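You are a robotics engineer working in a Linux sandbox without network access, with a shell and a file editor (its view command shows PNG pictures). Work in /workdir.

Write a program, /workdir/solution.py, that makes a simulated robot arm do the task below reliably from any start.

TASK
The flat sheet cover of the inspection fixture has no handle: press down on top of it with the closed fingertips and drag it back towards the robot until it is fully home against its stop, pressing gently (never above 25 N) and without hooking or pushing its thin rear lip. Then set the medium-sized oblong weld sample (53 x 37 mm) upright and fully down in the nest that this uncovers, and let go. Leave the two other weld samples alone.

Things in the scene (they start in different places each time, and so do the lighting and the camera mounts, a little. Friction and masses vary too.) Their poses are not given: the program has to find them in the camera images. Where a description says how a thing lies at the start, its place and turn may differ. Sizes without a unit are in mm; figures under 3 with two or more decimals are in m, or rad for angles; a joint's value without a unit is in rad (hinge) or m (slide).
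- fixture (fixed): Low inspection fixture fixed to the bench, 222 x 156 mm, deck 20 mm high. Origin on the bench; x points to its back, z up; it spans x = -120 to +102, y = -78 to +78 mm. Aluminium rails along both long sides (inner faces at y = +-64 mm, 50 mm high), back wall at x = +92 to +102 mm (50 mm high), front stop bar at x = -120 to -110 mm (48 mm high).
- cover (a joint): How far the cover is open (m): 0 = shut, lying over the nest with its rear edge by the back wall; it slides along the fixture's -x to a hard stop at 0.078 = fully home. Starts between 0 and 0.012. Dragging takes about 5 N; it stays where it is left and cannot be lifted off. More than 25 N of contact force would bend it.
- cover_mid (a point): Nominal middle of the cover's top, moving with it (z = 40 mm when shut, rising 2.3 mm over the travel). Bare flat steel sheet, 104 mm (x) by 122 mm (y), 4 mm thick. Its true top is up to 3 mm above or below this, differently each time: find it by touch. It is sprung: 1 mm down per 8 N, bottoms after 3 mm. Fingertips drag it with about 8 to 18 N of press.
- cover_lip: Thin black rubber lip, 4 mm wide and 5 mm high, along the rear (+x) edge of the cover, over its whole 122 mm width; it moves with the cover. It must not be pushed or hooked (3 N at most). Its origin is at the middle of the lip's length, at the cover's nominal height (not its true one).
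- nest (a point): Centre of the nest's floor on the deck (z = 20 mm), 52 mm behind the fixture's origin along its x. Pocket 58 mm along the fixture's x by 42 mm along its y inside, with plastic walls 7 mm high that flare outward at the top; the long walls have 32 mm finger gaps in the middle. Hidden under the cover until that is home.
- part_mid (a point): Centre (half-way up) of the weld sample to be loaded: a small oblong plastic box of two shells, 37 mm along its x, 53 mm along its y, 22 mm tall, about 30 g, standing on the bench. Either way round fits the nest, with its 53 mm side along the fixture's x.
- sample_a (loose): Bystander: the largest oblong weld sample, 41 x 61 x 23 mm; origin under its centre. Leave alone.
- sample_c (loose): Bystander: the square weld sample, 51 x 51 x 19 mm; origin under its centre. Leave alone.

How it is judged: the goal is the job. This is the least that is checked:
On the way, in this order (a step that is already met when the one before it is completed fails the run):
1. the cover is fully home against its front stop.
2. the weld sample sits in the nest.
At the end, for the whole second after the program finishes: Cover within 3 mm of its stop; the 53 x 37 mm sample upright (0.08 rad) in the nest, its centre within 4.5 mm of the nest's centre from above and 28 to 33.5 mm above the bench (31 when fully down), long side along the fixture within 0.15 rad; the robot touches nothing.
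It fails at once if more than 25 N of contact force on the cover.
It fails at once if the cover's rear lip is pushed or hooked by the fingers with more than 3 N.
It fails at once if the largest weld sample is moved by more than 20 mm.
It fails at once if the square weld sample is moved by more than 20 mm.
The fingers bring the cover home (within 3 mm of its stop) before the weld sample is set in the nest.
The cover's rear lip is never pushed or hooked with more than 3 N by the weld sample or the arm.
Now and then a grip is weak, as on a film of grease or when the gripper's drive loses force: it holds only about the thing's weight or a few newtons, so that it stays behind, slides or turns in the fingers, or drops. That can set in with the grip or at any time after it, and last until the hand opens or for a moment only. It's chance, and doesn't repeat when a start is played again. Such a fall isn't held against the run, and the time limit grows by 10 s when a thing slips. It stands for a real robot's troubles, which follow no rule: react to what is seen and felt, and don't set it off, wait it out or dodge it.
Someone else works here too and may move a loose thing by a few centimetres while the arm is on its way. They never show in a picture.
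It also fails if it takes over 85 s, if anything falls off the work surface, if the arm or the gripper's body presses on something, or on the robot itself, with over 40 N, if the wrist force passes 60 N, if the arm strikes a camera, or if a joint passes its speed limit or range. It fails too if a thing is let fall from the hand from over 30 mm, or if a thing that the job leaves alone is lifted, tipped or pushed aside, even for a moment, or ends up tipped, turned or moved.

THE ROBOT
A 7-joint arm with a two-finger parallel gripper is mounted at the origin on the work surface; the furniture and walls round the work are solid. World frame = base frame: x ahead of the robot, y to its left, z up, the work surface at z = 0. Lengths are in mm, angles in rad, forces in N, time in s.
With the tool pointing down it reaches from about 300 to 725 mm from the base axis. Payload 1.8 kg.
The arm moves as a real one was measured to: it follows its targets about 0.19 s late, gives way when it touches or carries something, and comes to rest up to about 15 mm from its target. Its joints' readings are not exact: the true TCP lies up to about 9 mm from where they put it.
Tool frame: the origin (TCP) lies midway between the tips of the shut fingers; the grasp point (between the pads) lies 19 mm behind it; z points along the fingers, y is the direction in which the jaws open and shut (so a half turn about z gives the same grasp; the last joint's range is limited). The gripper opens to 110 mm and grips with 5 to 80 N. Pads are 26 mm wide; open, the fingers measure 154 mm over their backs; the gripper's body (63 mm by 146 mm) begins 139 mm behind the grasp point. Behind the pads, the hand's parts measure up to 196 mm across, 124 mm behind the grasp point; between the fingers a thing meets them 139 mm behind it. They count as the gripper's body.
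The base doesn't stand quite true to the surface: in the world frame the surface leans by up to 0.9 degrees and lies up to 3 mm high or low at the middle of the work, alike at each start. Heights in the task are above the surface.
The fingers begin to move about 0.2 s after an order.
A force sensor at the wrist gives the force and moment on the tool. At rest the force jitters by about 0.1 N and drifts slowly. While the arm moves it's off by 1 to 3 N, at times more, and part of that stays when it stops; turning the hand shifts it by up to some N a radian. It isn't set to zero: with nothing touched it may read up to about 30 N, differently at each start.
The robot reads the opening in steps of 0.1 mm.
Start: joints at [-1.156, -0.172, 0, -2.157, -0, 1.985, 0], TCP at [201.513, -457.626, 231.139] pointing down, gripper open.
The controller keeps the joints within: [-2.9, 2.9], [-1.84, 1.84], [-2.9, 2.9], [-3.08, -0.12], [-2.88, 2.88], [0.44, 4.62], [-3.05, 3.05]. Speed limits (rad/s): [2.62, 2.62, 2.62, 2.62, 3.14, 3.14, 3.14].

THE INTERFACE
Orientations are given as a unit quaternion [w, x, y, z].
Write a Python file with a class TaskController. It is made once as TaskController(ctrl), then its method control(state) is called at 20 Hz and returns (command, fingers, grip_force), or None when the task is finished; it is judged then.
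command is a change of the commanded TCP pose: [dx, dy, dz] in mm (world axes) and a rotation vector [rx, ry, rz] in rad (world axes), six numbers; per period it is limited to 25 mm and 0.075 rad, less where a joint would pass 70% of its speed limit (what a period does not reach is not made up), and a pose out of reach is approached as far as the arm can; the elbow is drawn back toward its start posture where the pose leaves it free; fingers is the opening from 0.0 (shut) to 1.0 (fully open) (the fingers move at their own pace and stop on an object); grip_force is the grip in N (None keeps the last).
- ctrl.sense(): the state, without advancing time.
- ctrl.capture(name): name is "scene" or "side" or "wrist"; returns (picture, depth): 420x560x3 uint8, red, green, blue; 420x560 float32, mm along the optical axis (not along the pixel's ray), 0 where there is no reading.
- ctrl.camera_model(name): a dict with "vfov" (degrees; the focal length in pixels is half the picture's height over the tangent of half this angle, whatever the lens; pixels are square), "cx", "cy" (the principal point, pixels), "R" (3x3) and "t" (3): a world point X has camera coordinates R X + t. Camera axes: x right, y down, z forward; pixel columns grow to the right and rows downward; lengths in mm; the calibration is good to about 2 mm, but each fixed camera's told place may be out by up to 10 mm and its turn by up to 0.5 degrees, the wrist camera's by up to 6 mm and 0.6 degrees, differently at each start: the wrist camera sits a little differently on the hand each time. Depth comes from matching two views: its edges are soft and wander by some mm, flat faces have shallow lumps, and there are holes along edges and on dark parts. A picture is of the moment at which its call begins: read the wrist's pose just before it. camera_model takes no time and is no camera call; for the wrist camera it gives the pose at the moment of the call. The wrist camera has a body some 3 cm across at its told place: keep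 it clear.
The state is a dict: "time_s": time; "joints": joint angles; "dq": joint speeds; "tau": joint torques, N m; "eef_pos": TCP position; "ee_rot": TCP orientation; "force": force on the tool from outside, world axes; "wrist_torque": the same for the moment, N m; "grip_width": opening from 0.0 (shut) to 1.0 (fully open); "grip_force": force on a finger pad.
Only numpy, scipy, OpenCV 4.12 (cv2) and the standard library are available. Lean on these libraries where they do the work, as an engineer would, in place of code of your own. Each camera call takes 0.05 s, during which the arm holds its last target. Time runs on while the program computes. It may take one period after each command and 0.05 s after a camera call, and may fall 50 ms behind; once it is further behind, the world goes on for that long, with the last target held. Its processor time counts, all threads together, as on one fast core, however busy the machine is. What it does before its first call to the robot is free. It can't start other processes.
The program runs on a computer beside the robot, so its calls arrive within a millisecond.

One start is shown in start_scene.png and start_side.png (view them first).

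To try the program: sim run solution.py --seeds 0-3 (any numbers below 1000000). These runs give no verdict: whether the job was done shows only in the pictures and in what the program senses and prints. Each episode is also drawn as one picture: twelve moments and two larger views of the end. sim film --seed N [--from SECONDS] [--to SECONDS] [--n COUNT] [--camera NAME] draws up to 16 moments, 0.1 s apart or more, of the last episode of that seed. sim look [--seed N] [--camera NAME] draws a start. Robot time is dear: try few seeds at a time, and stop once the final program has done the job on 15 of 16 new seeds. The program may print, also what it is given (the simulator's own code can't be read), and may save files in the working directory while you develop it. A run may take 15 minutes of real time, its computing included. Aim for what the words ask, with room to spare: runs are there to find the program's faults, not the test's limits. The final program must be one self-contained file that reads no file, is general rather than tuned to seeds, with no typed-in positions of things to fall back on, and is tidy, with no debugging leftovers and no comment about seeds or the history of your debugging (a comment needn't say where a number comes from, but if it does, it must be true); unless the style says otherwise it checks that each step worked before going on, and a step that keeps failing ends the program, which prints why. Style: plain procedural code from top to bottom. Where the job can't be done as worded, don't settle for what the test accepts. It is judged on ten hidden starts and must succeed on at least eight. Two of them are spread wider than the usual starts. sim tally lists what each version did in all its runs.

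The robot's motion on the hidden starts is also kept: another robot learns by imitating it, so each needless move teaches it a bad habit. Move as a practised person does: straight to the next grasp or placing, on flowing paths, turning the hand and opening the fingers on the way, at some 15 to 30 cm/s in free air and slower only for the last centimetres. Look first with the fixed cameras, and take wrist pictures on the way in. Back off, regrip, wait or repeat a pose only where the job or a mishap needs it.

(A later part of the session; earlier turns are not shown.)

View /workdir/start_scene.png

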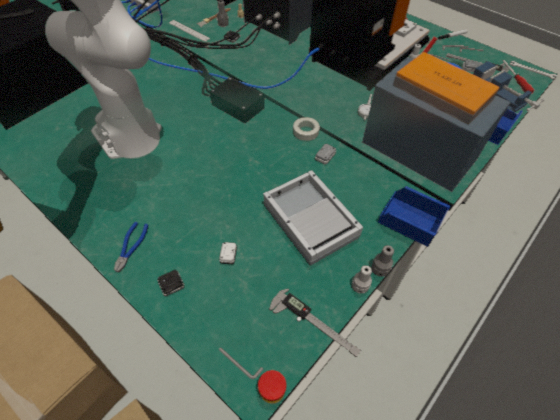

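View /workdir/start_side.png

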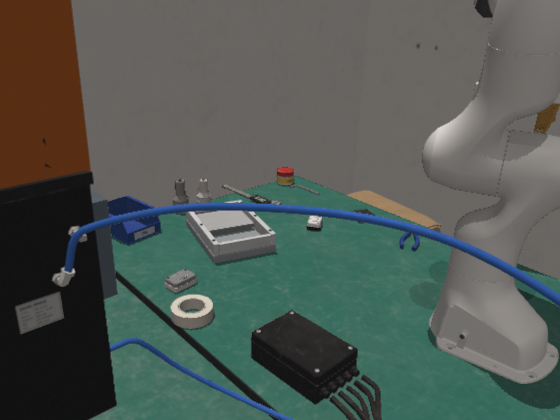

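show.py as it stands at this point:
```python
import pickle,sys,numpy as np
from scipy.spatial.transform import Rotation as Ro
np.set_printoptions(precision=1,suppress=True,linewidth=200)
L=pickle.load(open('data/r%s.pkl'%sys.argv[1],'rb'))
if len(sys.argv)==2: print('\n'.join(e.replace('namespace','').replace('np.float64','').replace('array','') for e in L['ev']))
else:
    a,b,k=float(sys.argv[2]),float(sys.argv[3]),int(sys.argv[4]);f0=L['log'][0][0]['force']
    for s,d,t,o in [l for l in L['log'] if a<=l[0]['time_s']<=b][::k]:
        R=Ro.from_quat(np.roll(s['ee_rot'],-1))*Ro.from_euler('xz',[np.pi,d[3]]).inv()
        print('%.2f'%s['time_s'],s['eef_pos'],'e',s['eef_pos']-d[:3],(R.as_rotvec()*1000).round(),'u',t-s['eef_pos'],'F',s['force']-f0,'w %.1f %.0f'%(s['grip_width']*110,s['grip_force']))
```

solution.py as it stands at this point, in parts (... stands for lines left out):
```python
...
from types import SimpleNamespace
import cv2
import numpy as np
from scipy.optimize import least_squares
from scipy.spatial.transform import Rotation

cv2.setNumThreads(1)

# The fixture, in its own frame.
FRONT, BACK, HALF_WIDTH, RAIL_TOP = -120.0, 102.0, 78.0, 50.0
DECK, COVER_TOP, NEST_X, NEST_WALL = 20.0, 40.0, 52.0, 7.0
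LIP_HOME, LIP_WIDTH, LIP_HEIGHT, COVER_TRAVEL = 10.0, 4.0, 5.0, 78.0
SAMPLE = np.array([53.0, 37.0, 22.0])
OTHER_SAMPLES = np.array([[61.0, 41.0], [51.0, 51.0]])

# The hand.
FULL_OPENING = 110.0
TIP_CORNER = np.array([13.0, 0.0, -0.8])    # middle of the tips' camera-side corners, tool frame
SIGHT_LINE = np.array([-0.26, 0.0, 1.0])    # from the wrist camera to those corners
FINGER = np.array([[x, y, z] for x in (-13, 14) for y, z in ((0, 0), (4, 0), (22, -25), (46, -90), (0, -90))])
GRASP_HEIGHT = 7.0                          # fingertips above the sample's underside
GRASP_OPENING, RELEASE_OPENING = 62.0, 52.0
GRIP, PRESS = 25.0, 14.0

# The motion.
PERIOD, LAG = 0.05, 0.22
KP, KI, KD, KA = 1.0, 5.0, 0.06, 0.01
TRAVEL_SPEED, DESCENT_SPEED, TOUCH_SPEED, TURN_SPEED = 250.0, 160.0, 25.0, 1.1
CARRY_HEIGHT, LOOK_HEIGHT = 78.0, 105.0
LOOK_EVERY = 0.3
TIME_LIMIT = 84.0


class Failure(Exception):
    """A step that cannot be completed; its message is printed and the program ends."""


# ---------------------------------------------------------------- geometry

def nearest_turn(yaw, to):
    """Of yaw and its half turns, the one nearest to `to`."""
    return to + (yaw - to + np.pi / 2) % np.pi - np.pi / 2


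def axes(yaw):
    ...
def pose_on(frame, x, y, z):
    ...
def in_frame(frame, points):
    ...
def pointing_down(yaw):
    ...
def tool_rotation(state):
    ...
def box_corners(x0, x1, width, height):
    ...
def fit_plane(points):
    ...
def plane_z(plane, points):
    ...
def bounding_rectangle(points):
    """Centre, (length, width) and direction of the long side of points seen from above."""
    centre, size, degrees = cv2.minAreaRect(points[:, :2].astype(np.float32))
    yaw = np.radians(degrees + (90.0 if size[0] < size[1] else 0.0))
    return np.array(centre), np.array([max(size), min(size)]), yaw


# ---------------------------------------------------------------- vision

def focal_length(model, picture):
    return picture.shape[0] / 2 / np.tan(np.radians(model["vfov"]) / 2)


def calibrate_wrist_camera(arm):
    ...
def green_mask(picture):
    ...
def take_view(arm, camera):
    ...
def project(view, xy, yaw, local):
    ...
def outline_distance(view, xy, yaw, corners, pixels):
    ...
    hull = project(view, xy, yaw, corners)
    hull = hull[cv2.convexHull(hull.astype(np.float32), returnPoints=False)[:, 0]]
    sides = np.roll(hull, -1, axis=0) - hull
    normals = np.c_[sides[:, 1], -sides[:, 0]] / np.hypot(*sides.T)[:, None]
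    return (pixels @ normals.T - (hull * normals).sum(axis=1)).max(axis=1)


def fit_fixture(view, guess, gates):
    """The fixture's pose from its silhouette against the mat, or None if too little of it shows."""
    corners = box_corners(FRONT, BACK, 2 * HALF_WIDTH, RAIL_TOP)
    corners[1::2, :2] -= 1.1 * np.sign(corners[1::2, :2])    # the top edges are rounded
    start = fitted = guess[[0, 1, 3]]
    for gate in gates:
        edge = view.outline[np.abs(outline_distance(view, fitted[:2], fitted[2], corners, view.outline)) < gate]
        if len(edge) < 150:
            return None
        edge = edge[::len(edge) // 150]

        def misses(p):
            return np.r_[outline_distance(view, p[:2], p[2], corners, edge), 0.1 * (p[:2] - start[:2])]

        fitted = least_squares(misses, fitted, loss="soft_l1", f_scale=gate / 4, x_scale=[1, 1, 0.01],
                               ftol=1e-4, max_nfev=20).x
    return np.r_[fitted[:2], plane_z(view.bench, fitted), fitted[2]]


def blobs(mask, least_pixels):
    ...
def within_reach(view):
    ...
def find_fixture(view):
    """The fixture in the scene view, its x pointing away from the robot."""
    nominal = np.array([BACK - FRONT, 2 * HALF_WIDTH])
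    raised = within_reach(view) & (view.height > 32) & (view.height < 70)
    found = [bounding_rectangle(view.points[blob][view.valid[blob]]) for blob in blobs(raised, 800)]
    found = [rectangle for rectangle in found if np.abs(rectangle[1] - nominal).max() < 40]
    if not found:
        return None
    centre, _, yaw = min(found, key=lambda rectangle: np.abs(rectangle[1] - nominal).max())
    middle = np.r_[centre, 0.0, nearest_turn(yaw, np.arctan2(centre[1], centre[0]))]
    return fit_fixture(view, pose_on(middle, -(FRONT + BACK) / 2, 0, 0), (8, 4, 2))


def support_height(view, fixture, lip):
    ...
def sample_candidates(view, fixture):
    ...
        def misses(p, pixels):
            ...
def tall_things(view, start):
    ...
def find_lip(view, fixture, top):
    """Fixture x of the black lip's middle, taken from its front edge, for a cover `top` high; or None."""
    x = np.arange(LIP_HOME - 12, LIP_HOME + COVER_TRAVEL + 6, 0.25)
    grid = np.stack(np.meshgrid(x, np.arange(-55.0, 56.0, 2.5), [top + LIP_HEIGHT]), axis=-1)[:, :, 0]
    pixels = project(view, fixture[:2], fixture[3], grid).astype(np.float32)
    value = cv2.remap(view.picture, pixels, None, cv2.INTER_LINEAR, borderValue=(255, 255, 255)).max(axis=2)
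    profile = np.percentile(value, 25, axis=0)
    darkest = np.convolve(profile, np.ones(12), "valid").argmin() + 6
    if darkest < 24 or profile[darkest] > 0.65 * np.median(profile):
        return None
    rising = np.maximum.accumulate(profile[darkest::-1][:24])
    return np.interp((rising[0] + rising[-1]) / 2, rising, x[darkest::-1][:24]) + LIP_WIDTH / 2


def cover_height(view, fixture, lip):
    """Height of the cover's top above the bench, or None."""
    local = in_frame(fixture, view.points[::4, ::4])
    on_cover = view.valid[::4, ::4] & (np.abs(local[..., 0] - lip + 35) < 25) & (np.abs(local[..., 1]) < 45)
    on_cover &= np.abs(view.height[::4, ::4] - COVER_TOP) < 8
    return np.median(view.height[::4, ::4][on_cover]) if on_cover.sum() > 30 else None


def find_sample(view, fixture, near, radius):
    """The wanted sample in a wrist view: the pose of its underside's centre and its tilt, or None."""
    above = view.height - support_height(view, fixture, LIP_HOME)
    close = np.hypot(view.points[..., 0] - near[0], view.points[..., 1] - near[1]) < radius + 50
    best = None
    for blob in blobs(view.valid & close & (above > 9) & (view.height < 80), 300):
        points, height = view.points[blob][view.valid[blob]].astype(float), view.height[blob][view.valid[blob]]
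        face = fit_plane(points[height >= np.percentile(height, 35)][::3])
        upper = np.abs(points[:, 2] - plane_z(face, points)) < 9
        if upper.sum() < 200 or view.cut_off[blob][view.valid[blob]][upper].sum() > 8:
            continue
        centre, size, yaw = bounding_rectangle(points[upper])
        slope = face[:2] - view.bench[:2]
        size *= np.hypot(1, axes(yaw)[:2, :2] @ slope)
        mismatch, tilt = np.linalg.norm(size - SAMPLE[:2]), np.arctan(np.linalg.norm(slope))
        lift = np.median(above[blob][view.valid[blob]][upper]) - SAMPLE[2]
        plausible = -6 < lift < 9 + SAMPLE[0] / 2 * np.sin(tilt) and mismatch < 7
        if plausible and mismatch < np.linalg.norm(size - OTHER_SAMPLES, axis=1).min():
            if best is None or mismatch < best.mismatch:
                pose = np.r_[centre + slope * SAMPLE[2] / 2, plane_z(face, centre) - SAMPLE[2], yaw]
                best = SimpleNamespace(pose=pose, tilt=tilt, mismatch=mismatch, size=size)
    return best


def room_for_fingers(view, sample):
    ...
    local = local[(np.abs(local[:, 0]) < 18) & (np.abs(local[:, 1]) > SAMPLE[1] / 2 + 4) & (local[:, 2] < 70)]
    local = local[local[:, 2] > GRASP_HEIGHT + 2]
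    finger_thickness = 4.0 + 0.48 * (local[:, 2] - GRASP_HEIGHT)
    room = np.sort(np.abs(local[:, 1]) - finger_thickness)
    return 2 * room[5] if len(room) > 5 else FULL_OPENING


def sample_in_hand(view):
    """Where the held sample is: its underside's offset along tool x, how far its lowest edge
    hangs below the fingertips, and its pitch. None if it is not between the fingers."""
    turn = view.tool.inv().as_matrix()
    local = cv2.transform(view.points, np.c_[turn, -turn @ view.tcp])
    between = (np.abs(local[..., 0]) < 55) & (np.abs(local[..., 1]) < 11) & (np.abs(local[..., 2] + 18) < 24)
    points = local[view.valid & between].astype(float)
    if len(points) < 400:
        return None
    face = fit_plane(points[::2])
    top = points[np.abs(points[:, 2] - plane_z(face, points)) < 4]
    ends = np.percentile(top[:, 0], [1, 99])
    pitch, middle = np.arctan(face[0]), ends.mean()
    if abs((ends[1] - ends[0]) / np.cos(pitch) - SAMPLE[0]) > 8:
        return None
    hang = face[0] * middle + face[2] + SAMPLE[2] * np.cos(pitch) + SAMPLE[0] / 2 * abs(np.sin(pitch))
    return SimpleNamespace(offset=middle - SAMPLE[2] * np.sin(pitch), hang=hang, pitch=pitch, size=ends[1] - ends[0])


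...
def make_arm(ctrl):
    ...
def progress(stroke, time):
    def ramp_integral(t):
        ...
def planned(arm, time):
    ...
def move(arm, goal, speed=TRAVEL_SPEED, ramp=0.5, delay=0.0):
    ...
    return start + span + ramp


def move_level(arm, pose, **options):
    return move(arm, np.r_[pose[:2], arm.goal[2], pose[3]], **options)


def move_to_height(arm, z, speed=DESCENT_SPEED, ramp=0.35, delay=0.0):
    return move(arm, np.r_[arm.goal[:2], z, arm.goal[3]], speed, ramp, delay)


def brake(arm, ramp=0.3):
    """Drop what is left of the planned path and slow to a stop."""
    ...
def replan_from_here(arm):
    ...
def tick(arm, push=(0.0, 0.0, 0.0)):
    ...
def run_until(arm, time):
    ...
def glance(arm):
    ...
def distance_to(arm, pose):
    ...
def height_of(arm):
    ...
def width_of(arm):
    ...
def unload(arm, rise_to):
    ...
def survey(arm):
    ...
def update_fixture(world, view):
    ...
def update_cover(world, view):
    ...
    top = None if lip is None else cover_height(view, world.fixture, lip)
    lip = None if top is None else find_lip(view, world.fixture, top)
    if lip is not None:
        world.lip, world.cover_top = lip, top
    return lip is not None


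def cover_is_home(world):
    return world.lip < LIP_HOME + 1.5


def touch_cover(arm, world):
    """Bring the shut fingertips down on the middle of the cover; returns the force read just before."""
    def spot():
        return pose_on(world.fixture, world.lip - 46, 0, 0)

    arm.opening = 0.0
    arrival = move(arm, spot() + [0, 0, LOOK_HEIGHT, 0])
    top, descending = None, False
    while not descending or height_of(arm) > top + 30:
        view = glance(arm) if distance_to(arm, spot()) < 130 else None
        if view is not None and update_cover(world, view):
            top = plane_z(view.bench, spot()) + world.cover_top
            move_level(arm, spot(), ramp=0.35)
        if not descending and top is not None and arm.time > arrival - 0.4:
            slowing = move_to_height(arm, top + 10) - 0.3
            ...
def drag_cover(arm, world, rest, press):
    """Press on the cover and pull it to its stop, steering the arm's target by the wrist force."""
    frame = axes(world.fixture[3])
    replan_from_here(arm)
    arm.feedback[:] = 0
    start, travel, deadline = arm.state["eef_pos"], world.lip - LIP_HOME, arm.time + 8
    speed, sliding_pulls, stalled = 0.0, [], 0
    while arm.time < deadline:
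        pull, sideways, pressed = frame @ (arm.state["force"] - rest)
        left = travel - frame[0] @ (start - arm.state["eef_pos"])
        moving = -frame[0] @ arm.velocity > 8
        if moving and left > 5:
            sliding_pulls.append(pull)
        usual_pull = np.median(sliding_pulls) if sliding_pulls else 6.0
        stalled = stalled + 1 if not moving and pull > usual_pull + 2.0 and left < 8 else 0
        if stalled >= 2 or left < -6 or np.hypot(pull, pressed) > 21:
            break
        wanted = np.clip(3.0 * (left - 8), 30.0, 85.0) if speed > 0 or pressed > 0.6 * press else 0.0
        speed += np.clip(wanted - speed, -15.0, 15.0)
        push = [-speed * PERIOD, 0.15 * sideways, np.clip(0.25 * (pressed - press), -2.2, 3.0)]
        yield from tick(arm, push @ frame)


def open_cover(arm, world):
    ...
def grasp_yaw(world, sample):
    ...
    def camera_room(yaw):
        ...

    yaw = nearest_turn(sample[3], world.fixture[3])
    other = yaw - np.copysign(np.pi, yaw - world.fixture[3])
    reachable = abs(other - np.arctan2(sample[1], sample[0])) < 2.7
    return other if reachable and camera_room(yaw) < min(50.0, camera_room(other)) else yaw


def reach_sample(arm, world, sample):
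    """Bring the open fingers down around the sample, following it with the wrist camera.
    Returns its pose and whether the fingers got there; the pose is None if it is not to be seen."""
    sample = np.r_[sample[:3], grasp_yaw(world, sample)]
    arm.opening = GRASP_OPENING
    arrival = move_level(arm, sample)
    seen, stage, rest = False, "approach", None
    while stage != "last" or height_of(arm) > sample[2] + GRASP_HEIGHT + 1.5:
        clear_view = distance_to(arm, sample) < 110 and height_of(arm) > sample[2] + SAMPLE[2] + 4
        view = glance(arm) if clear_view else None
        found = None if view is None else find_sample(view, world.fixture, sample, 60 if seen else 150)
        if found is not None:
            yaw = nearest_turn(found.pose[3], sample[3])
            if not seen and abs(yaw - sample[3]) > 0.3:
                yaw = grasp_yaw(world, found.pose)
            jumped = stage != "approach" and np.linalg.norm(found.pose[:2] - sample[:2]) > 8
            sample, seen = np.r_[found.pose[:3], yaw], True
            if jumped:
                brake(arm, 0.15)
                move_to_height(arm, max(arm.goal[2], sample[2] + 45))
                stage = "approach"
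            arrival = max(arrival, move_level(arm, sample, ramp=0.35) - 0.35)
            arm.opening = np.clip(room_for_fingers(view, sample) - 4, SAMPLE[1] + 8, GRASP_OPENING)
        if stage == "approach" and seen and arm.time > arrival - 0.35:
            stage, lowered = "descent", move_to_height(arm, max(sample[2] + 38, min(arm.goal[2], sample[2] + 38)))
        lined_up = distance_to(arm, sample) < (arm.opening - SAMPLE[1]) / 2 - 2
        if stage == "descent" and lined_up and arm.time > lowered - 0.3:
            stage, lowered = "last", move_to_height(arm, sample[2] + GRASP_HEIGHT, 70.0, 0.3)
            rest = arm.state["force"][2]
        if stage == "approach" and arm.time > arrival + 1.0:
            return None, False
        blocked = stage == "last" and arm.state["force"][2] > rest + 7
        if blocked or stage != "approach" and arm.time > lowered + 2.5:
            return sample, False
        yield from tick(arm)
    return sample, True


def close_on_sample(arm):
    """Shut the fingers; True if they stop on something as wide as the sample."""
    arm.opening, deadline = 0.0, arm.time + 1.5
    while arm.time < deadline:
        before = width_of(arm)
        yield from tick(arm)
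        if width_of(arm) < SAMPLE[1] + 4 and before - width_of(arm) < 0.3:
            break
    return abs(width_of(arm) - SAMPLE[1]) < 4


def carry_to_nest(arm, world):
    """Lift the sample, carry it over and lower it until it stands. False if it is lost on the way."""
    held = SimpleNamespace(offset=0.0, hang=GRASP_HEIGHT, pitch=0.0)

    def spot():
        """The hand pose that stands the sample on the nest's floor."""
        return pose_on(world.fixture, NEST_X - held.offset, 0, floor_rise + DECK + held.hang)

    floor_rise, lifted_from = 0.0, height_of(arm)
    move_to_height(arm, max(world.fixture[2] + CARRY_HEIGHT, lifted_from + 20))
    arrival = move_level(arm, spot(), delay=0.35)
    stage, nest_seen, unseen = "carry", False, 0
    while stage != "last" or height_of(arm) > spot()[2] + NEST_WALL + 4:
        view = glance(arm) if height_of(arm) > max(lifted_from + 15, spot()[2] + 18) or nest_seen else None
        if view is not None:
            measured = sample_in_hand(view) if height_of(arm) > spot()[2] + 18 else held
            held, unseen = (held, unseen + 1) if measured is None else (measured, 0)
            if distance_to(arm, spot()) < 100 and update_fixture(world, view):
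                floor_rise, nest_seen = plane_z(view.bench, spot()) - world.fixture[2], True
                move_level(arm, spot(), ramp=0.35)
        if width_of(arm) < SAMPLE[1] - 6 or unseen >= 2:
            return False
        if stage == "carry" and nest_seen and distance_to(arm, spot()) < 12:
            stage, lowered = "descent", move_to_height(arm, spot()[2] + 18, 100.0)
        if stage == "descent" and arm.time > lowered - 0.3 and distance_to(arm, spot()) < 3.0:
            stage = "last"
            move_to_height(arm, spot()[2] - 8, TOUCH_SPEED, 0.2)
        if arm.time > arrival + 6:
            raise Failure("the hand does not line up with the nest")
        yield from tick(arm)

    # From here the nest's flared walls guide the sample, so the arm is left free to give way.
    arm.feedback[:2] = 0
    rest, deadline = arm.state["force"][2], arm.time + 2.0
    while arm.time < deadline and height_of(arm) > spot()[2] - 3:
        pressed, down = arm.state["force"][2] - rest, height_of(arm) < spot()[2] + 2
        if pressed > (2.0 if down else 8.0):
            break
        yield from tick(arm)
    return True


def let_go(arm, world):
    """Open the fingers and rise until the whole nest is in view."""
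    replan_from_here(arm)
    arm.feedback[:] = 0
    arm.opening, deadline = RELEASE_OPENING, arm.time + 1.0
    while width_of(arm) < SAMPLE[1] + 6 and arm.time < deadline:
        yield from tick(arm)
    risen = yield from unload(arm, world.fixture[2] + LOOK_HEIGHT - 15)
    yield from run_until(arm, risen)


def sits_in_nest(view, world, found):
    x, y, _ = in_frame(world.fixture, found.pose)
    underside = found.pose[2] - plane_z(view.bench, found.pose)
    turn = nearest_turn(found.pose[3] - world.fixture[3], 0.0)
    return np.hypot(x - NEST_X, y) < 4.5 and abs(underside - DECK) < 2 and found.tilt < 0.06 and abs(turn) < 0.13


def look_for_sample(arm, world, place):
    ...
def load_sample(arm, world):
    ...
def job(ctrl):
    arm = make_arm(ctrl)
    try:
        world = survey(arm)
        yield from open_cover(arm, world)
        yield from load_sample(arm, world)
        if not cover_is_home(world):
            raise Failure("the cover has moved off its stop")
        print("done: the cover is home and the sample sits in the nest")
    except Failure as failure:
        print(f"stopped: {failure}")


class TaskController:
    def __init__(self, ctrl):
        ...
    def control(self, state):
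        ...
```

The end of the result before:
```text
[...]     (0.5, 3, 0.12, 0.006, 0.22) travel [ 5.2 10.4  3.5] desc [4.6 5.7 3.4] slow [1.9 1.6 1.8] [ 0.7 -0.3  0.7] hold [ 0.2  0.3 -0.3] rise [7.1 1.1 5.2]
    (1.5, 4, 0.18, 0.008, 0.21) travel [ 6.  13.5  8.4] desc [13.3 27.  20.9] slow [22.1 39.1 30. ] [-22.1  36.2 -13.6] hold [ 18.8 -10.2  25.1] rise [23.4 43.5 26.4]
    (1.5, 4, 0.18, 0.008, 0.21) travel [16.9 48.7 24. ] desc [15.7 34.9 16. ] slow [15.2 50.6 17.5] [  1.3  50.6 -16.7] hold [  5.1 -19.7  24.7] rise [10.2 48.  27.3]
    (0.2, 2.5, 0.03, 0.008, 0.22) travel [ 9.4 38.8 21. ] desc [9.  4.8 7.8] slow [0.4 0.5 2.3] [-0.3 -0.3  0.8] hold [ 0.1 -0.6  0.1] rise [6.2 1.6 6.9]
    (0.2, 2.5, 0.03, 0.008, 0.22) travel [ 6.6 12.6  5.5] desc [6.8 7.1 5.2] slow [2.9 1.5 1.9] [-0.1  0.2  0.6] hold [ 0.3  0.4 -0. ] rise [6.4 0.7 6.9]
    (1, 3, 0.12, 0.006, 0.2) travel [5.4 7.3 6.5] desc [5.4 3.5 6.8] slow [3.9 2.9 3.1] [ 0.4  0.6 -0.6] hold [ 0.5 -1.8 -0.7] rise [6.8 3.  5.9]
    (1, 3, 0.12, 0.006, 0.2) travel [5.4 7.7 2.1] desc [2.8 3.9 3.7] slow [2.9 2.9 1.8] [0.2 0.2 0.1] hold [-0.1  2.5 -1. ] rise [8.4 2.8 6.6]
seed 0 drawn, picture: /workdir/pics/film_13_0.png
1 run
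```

```bash
cd /workdir; python3 - <<'E'
s=open('solution.py').read()
def rep(a,b):
    global s
    assert s.count(a)==1,(s.count(a),a)
    s=s.replace(a,b)
def between(a,b,new):
    global s
    i=s.index(a);j=s.index(b,i);s=s[:i]+new+s[j:]
rep('1.0, 5.0, 0.06, 0.01','0.5, 2.5, 0.07, 0.007')
rep('LIP_HOME, LIP_WIDTH, LIP_HEIGHT, COVER_TRAVEL = 10.0, 4.0, 5.0, 78.0','LIP_HOME, LIP_WIDTH, COVER_TRAVEL = 9.5, 4.0, 78.0')
rep('[top + LIP_HEIGHT]','[top]')
rep('250.0, 160.0, 25.0, 1.1','250.0, 150.0, 25.0, 1.1')
rep('speed=DESCENT_SPEED, ramp=0.35','speed=DESCENT_SPEED, ramp=0.4')
rep('LOOK_EVERY = 0.3','LOOK_EVERY = 0.25')
rep('left < -6 or','left < -16 or')
rep('top + 10) - 0.3','top + 12) - 0.3')
between('def sample_in_hand','# ------------','''def points_in_hand(view):
    """Tool-frame points of whatever is between the fingers; the hand must be clear of all else."""
    turn = view.tool.inv().as_matrix()
    local = cv2.transform(view.points, np.c_[turn, -turn @ view.tcp])
    between = (np.abs(local[..., 0]) < 55) & (np.abs(local[..., 1]) < 11) & (np.abs(local[..., 2] + 20) < 28)
    return local[view.valid & between].astype(float)


def sample_in_hand(points):
    """How the sample lies in the hand: its underside's offset along tool x and how far its lowest
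    edge hangs below the fingertips. None if the points do not look like its top."""
    face = fit_plane(points[::2])
    top = points[np.abs(points[:, 2] - plane_z(face, points)) < 4]
    ends = np.percentile(top[:, 0], [1, 99])
    pitch, middle = np.arctan(face[0]), ends.mean()
    if not SAMPLE[0] - 12 < (ends[1] - ends[0]) / np.cos(pitch) < SAMPLE[0] + 3:
        return None
    hang = face[0] * middle + face[2] + SAMPLE[2] * np.cos(pitch) + SAMPLE[0] / 2 * abs(np.sin(pitch))
    return SimpleNamespace(offset=middle - SAMPLE[2] * np.sin(pitch), hang=hang)


''')
between('def reach_sample','def close_on_sample','''def reach_sample(arm, world, sample):
    """Bring the open fingers down around the sample, following it with the wrist camera.
    Returns its pose and whether the fingers got there; the pose is None if it is not to be seen."""
    sample = np.r_[sample[:3], grasp_yaw(world, sample)]
    arm.opening = GRASP_OPENING
    arrival = move_level(arm, sample)
    lowered = move_to_height(arm, sample[2] + HOVER_HEIGHT, 90.0, delay=max(arrival - arm.time - 0.7, 0.0))
    seen, closing_in, rest = False, False, None
    while not closing_in or height_of(arm) > sample[2] + GRASP_HEIGHT + 1.5:
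        clear_view = distance_to(arm, sample) < 110 and height_of(arm) > sample[2] + SAMPLE[2] + 4
        view = glance(arm) if clear_view else None
        found = None if view is None else find_sample(view, world.fixture, sample, 60 if seen else 150)
        if found is not None:
            yaw = nearest_turn(found.pose[3], sample[3])
            if not seen and abs(yaw - sample[3]) > 0.5:
                yaw = grasp_yaw(world, found.pose)
            if closing_in and np.linalg.norm(found.pose[:2] - sample[:2]) > 7:
                brake(arm, 0.15)
                lowered, closing_in = move_to_height(arm, found.pose[2] + 45), False
            sample, seen = np.r_[found.pose[:3], yaw], True
            settled = move_level(arm, sample, ramp=0.4)
            arrival = arrival if settled < arm.time + 0.7 else max(arrival, settled)
            arm.opening = np.clip(room_for_fingers(view, sample) - 4, SAMPLE[1] + 8, GRASP_OPENING)
        lined_up = distance_to(arm, sample) < max((arm.opening - SAMPLE[1]) / 2 - 2, 3.0)
        if seen and lined_up and not closing_in and arm.time > lowered - 0.4:
            lowered, closing_in = move_to_height(arm, sample[2] + GRASP_HEIGHT, 70.0), True
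            rest = arm.state["force"][2]
        if not seen and arm.time > lowered + 0.5:
            return None, False
        if closing_in and arm.state["force"][2] > rest + 6 or arm.time > max(arrival, lowered) + 3:
            return sample, False
        yield from tick(arm)
    return sample, True


''')
rep('CARRY_HEIGHT, LOOK_HEIGHT = 78.0, 105.0','HOVER_HEIGHT, CARRY_HEIGHT, LOOK_HEIGHT = 65.0, 78.0, 105.0')
rep('return abs(width_of(arm) - SAMPLE[1]) < 4','return SAMPLE[1] - 6 < width_of(arm) < SAMPLE[1] + 3')
between('def carry_to_nest','def let_go','''def carry_to_nest(arm, world):
    """Lift the sample, carry it over and lower it until it stands. False if it is lost on the way."""
    held = SimpleNamespace(offset=0.0, hang=GRASP_HEIGHT)

    def spot():
        """The hand pose that stands the sample on the nest's floor."""
        return pose_on(world.fixture, NEST_X - held.offset, 0, floor_rise + DECK + held.hang)

    floor_rise = 0.0
    risen = move_to_height(arm, max(world.fixture[2] + CARRY_HEIGHT, height_of(arm) + 20))
    arrival = move_level(arm, spot(), delay=0.35)
    stage, nest_seen, rest = "carry", False, None
    while stage != "last" or height_of(arm) > spot()[2] + NEST_WALL + 3:
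        clear = height_of(arm) > world.fixture[2] + RAIL_TOP + 14
        view = glance(arm) if clear or stage == "descent" else None
        if view is not None and clear:
            points = points_in_hand(view)
            if len(points) < 100:
                return False
            held = sample_in_hand(points) or held
            safe = world.fixture[2] + RAIL_TOP + 12 + held.hang
            if stage == "carry" and arm.goal[2] < safe:
                move_to_height(arm, safe + 5)
        if view is not None and distance_to(arm, spot()) < 100 and update_fixture(world, view):
            floor_rise, nest_seen = plane_z(view.bench, spot()) - world.fixture[2], True
            move_level(arm, spot(), ramp=0.4)
        if width_of(arm) < 15:
            return False
        if stage == "carry" and nest_seen and distance_to(arm, spot()) < 20 and arm.time > risen - 0.2:
            stage, lowered = "descent", move_to_height(arm, spot()[2] + 18, 80.0)
            rest = arm.state["force"][2]
        if stage == "descent" and arm.time > lowered - 0.3 and distance_to(arm, spot()) < 3 + max(arm.time - lowered, 0):
            stage = "last"
            move_to_height(arm, spot()[2] - 10, TOUCH_SPEED, 0.2)
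        if stage != "carry" and arm.state["force"][2] > rest + 8:
            return True
        if arm.time > arrival + 8:
            raise Failure("the hand does not line up with the nest")
        yield from tick(arm)

    # From here the nest's flared walls guide the sample, so the arm is left free to give way.
    arm.feedback[:2] = 0
    rest, deadline = arm.state["force"][2], arm.time + 2.0
    while arm.time < deadline and height_of(arm) > spot()[2] - 3.5:
        pressed, down = arm.state["force"][2] - rest, height_of(arm) < spot()[2] + 1.2
        if pressed > (2.5 if down else 7.0):
            break
        yield from tick(arm)
    return True


''')
rep('< 4.5 and abs(underside - DECK) < 2 and found.tilt < 0.06','< 4.2 and abs(underside - DECK) < 1.8 and found.tilt < 0.05')
rep('''def cover_is_home(world):
    return world.lip < LIP_HOME + 1.5''','''def cover_is_home(world, within=1.5):
    return world.lip < LIP_HOME + within''')
rep('        if not cover_is_home(world):\n            raise','        if not cover_is_home(world, 3.0):\n            raise')
open('solution.py','w').write(s)
E
cat > summ.py <<'E'
import pickle,sys,numpy as np,re
import solution as S
np.set_printoptions(precision=1,suppress=True,linewidth=200)
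for id in sys.argv[1:]:
    L=pickle.load(open('data/r%s.pkl'%id,'rb'));ev=L['ev'];t=np.array([l[0]['time_s'] for l in L['log']]);F=np.array([l[0]['force'] for l in L['log']])
    tm=lambda k:[float(e.split()[0]) for e in ev if k in e]
    lips=[(float(e.split()[0]),e.split()[-1][:5]) for e in ev if 'find_lip' in e]
    a,b=tm('>> drag')[0],tm('<< drag')[0];f=F[(t>=a)&(t<=b)]-F[t<a][-6]
    fx=[np.array(e[e.index('[')+1:-1].split(),float) for e in ev if 'fit_fixture' in e and '[' in e]
    fs=[e for e in ev if 'find_sample' in e];nums=lambda e:np.array(re.findall(r'-?\d+\.\d*(?:e-?\d+)?',e[e.index('pose'):].replace('float64','')),float)
    n=nums(fs[-1]) if 'pose' in fs[-1] else None
    ih=[re.findall(r'\((-?\d+\.\d)',e) for e in ev if 'sample_in_hand' in e]
    g=[l[0]['grip_force'] for l in L['log'] if tm('>> carry')[0]+.1<l[0]['time_s']<tm('<< carry')[0]] if tm('<< carry') else [0]
    print(id,'T%.1f'%t[-1],'drag %.1fs Fmax %.1f'%(b-a,np.linalg.norm(f,axis=1).max()),'lip',[l for T,l in lips if T<a][-1],[l for T,l in lips if T>b][1:2],lips[-1][1],'hand',ih[:1],ih[-1:],'grip',round(min(g)),'room',[round(float(e.split()[-1])) for e in ev if 'room' in e][-1:],'final',n is not None and (S.in_frame(fx[-1],n[:3])-[52,0,20],round(S.nearest_turn(n[3]-fx[-1][3],0),2).item(),round(n[4],3).item()))
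E
cat > go.sh <<'E'
cd /workdir; cat solution.py dbg_tail.py > dev.py; sim run dev.py --seeds $1 | grep -v -e drawn -e printed: | sed 's/(forces smoothed.*limit)//' | tee last.txt; python3 summ.py $(grep -o 'ID [0-9]*' last.txt | cut -c4-)
E
bash go.sh 1-4; python3 show.py 1695 3 7.4 2
```

```text
seed 1: ran (16.7 s, 0.05 s of it while the program computed)
  peaks : {'wrist_N': 15.25, 'joint_speed': 0.2}
    done: the cover is home and the sample sits in the nest
    ID 1695
seed 2: ran (16.71 s, 0.06 s of it while the program computed)
  peaks : {'wrist_N': 16.49, 'joint_speed': 0.36}; upsets: ['sample_b was moved 19 mm at 2.4 s']
    done: the cover is home and the sample sits in the nest
    ID 430
seed 3: ran (18.5 s, 0.05 s of it while the program computed)
  peaks : {'wrist_N': 15.67, 'joint_speed': 0.5}; upsets: ['sample_b was moved 25 mm at 3.0 s']
    done: the cover is home and the sample sits in the nest
    ID 5259
seed 4: ran (16.75 s)
  peaks : {'wrist_N': 15.71, 'joint_speed': 0.5}
    done: the cover is home and the sample sits in the nest
    ID 13044
4 run
1695 T15.2 drag 2.6s Fmax 15.9 lip 85.56 ['9.763'] 11.14 hand [['0.4', '6.5']] [['0.0', '6.6']] grip 25 room [130] final (array([ 0.4, -1.9,  0.8]), 0.01, 0.002)
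430 T15.2 drag 2.9s Fmax 16.9 lip 79.76 ['8.852'] 10.58 hand [['0.5', '6.7']] [['0.3', '6.6']] grip 25 room [222] final (array([-1.4, -1. ,  1.2]), -0.02, 0.006)
5259 T17.1 drag 2.6s Fmax 16.4 lip 79.95 ['10.21'] 11.28 hand [['0.9', '6.9']] [['0.5', '7.0']] grip 25 room [317] final (array([ 0.1, -1.6,  0.9]), 0.02, 0.003)
13044 T15.3 drag 2.7s Fmax 16.5 lip 75.15 ['9.0'] 9.839 hand [['2.0', '5.9']] [['2.2', '5.9']] grip 25 room [170] final (array([-0. , -1.8,  1. ]), 0.04, 0.006)
3.00 [553.7  19.9 124.4] e [-7.1  0.5  2.8] [ 7. -2.  2.] u [ 38.2  30.1 -12.7] F [-0.6  1.7 -0.2] w 0.4 0
3.15 [576.2  45.1 118.1] e [-6.1 -2.7  3.1] [ 6. -8. -5.] u [ 26.8  21.7 -16.9] F [1.5 3.1 0.7] w 0.4 0
3.25 [587.8  60.  112.6] e [-6.6 -1.5  1.1] [ 10.  -8. -14.] u [ 20.6   8.1 -18.9] F [ 1.4  3.5 -0.2] w 0.4 0
3.40 [598.8  72.3 100.9] e [-6.1  1.2 -3.7] [  9.  -2. -16.] u [ 13.6  -4.3 -17.8] F [1.1 3.1 0.2] w 0.4 0
3.50 [602.5  74.   92.6] e [-4.5  1.4 -2.4] [  9.   5. -14.] u [  9.5  -5.6 -21.5] F [ 0.7  3.4 -0.2] w 0.4 0
3.65 [607.   71.5  78.3] e [-0.9 -1.4  3.8] [  8.   3. -13.] u [  3.5   0.2 -24.7] F [ 0.6  2.2 -0.6] w 0.4 0
3.75 [608.2  71.1  68. ] e [ 0.  -2.1  4.5] [  8.   5. -10.] u [  2.6   1.6 -20. ] F [1.4 2.2 0. ] w 0.4 0
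3.85 [608.4  72.8  57.8] e [-0.1 -0.9  0.9] [ 8.  8. -6.] u [ 3.3 -0.9 -8.9] F [ 0.8  2.7 -0.9] w 0.4 0
3.95 [608.8  74.8  50.7] e [ 0.1  0.7 -2.7] [ 8.  9. -3.] u [ 2.9 -4.4 -1.3] F [ 0.2  2.6 -1.5] w 0.4 0
4.05 [609.3  74.8  48.3] e [ 0.5  0.5 -2.6] [ 5.  8. -2.] u [ 2.  -3.6 -2. ] F [ 0.2  2.9 -0.5] w 0.4 0
4.15 [610.3  74.   47.9] e [ 1.4 -0.6 -0.6] [ 1.  5. -2.] u [ 0.3 -1.4 -6.4] F [0.6 2.4 0.2] w 0.4 0
4.25 [611.1  73.3  47. ] e [ 2.1 -1.4  1.1] [-2.  2. -1.] u [-1.4 -0.1 -9. ] F [0.5 2.2 0. ] w 0.4 0
4.35 [610.7  73.1  44.9] e [ 1.8 -1.7  1.5] [-5.  1. -0.] u [-1.   0.4 -9.3] F [0.2 2.7 0.8] w 0.4 0
4.45 [610.9  73.1  43.6] e [-0.   0.  -0.3] [-7. -1.  1.] u [ -0.8   0.6 -11.2] F [-1.6  2.5  6.3] w 0.4 3
4.55 [610.9  73.   43.3] e [ 0.1 -0.  -0.6] [-10.  -2.   3.] u [ -0.9   0.9 -14.3] F [-1.8  3.1  8.1] w 0.4 4
4.65 [610.9  73.1  42.9] e [ 0.1 -0.  -1. ] [-13.  -2.   4.] u [ -3.2   0.7 -16.4] F [-2.5  2.7 10.1] w 0.4 5
4.75 [610.9  73.1  42.6] e [ 0.1  0.  -1.4] [-15.  -2.   4.] u [ -8.4  -0.2 -17.7] F [-2.7  3.1 11.8] w 0.4 6
4.85 [610.8  73.1  42.4] e [-0.1  0.  -1.5] [-15.  -5.   2.] u [-16.1  -1.8 -18.2] F [-1.6  3.1 12.6] w 0.4 6
4.95 [610.5  73.2  42.3] e [-0.4  0.1 -1.6] [-13. -13.   1.] u [-24.1  -3.6 -18.7] F [-0.   3.1 12.3] w 0.4 6
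5.05 [610.1  73.2  42.5] e [-0.8  0.2 -1.4] [-10. -26.   1.] u [-32.   -5.6 -19.5] F [ 2.1  3.9 11.5] w 0.4 6
5.15 [609.6  73.3  42.6] e [-1.3  0.2 -1.3] [ -6. -42.   1.] u [-39.9  -7.4 -20.8] F [ 4.8  4.4 11. ] w 0.4 5
5.25 [608.4  73.2  42.6] e [-2.5  0.1 -1.4] [ -3. -56.   1.] u [-47.   -9.1 -22.2] F [ 5.9  5.  10.5] w 0.4 5
5.35 [604.7  72.4  42.4] e [-6.2 -0.7 -1.5] [ -1. -65.   2.] u [-51.6 -10.1 -23.3] F [ 6.1  4.3 12. ] w 0.4 6
5.45 [599.   71.   42.5] e [-11.9  -2.1  -1.4] [ -0. -69.   2.] u [-54.2 -10.7 -24.2] F [ 6.2  4.7 12.3] w 0.4 6
5.55 [592.   69.3  42.5] e [-18.8  -3.8  -1.4] [ -0. -71.   2.] u [-55.5 -10.9 -24.8] F [ 6.5  4.8 13.1] w 0.4 6
5.65 [584.5  67.4  42.7] e [-26.3  -5.7  -1.3] [ -1. -73.   2.] u [-56.3 -10.8 -25.3] F [ 6.4  5.  12.7] w 0.4 7
5.75 [576.7  65.5  42.8] e [-34.2  -7.6  -1.1] [ -1. -74.   2.] u [-56.8 -10.7 -25.7] F [ 6.3  5.6 13.3] w 0.4 7
5.85 [568.8  63.5  42.9] e [-42.1  -9.6  -1. ] [ -2. -75.   2.] u [-57.2 -10.4 -25.9] F [ 6.1  4.9 13.7] w 0.4 7
5.95 [560.8  61.5  43.1] e [-50.  -11.6  -0.8] [ -2. -76.   2.] u [-56.   -9.8 -26. ] F [ 5.7  5.1 13.6] w 0.4 7
6.05 [553.   59.5  43.3] e [-57.9 -13.5  -0.6] [ -3. -76.   2.] u [-52.5  -8.6 -26.1] F [ 6.3  4.5 14.3] w 0.4 7
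6.15 [545.9  57.8  43.5] e [-65.  -15.3  -0.4] [ -4. -75.   2.] u [-48.4  -7.3 -26.1] F [ 5.8  4.8 13.6] w 0.4 7
6.25 [540.1  56.3  43.7] e [-70.7 -16.8  -0.2] [ -5. -74.   2.] u [-45.7  -6.2 -26.3] F [ 5.6  4.9 13.8] w 0.4 7
6.35 [535.9  55.2  43.8] e [-75.  -17.8  -0.1] [ -6. -74.   2.] u [-44.4  -5.6 -26.4] F [ 5.5  4.2 13.2] w 0.4 7
6.45 [533.6  54.6  44. ] e [-77.3 -18.5   0.1] [ -6. -76.   2.] u [-45.1  -5.5 -26.9] F [ 6.9  4.3 12.5] w 0.4 6
6.55 [531.9  54.1  43.8] e [-79.  -18.9  -0.1] [ -5. -79.   2.] u [-46.3  -5.7 -27.2] F [ 7.3  4.8 13.3] w 0.4 7
6.65 [530.1  53.6  43.8] e [-80.7 -19.4  -0.1] [ -5. -81.   2.] u [-47.5  -5.7 -27.4] F [ 7.2  4.5 13.4] w 0.4 7
6.75 [528.   53.   43.8] e [-82.9 -20.   -0.1] [ -5. -82.   2.] u [-48.3  -5.8 -27.4] F [ 7.4  4.5 13.5] w 0.4 7
6.85 [525.5  52.4  43.8] e [-85.3 -20.7  -0.2] [ -5. -83.   2.] u [-48.8  -5.7 -27.6] F [ 7.3  4.7 13.3] w 0.4 7
6.95 [522.8  51.6  43.7] e [-88.1 -21.5  -0.2] [ -6. -83.   2.] u [-49.   -5.5 -27.7] F [ 7.   4.6 13.6] w 0.4 7
7.10 [518.7  50.5  43.7] e [-1.4 -0.4 -0. ] [ -6. -84.   2.] u [-47.8  -5.1 -27.6] F [ 7.1  4.2 13.6] w 0.4 7
7.20 [516.1  49.8  43.7] e [-4.  -1.1  0. ] [ -6. -84.   2.] u [-32.9  -3.  -20.8] F [ 6.1  4.  12.8] w 0.4 7
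7.30 [516.   49.7  44.4] e [-4.1 -1.2  0.7] [ -6. -85.   2.] u [-20.5  -1.5 -14.6] F [ 4.2  3.7 10.2] w 0.4 5
7.40 [516.3  49.6  45.4] e [-3.8 -1.3  1.7] [ -7. -82.   2.] u [-8.5 -0.1 -6.8] F [3.2 3.5 6.1] w 0.4 3
```

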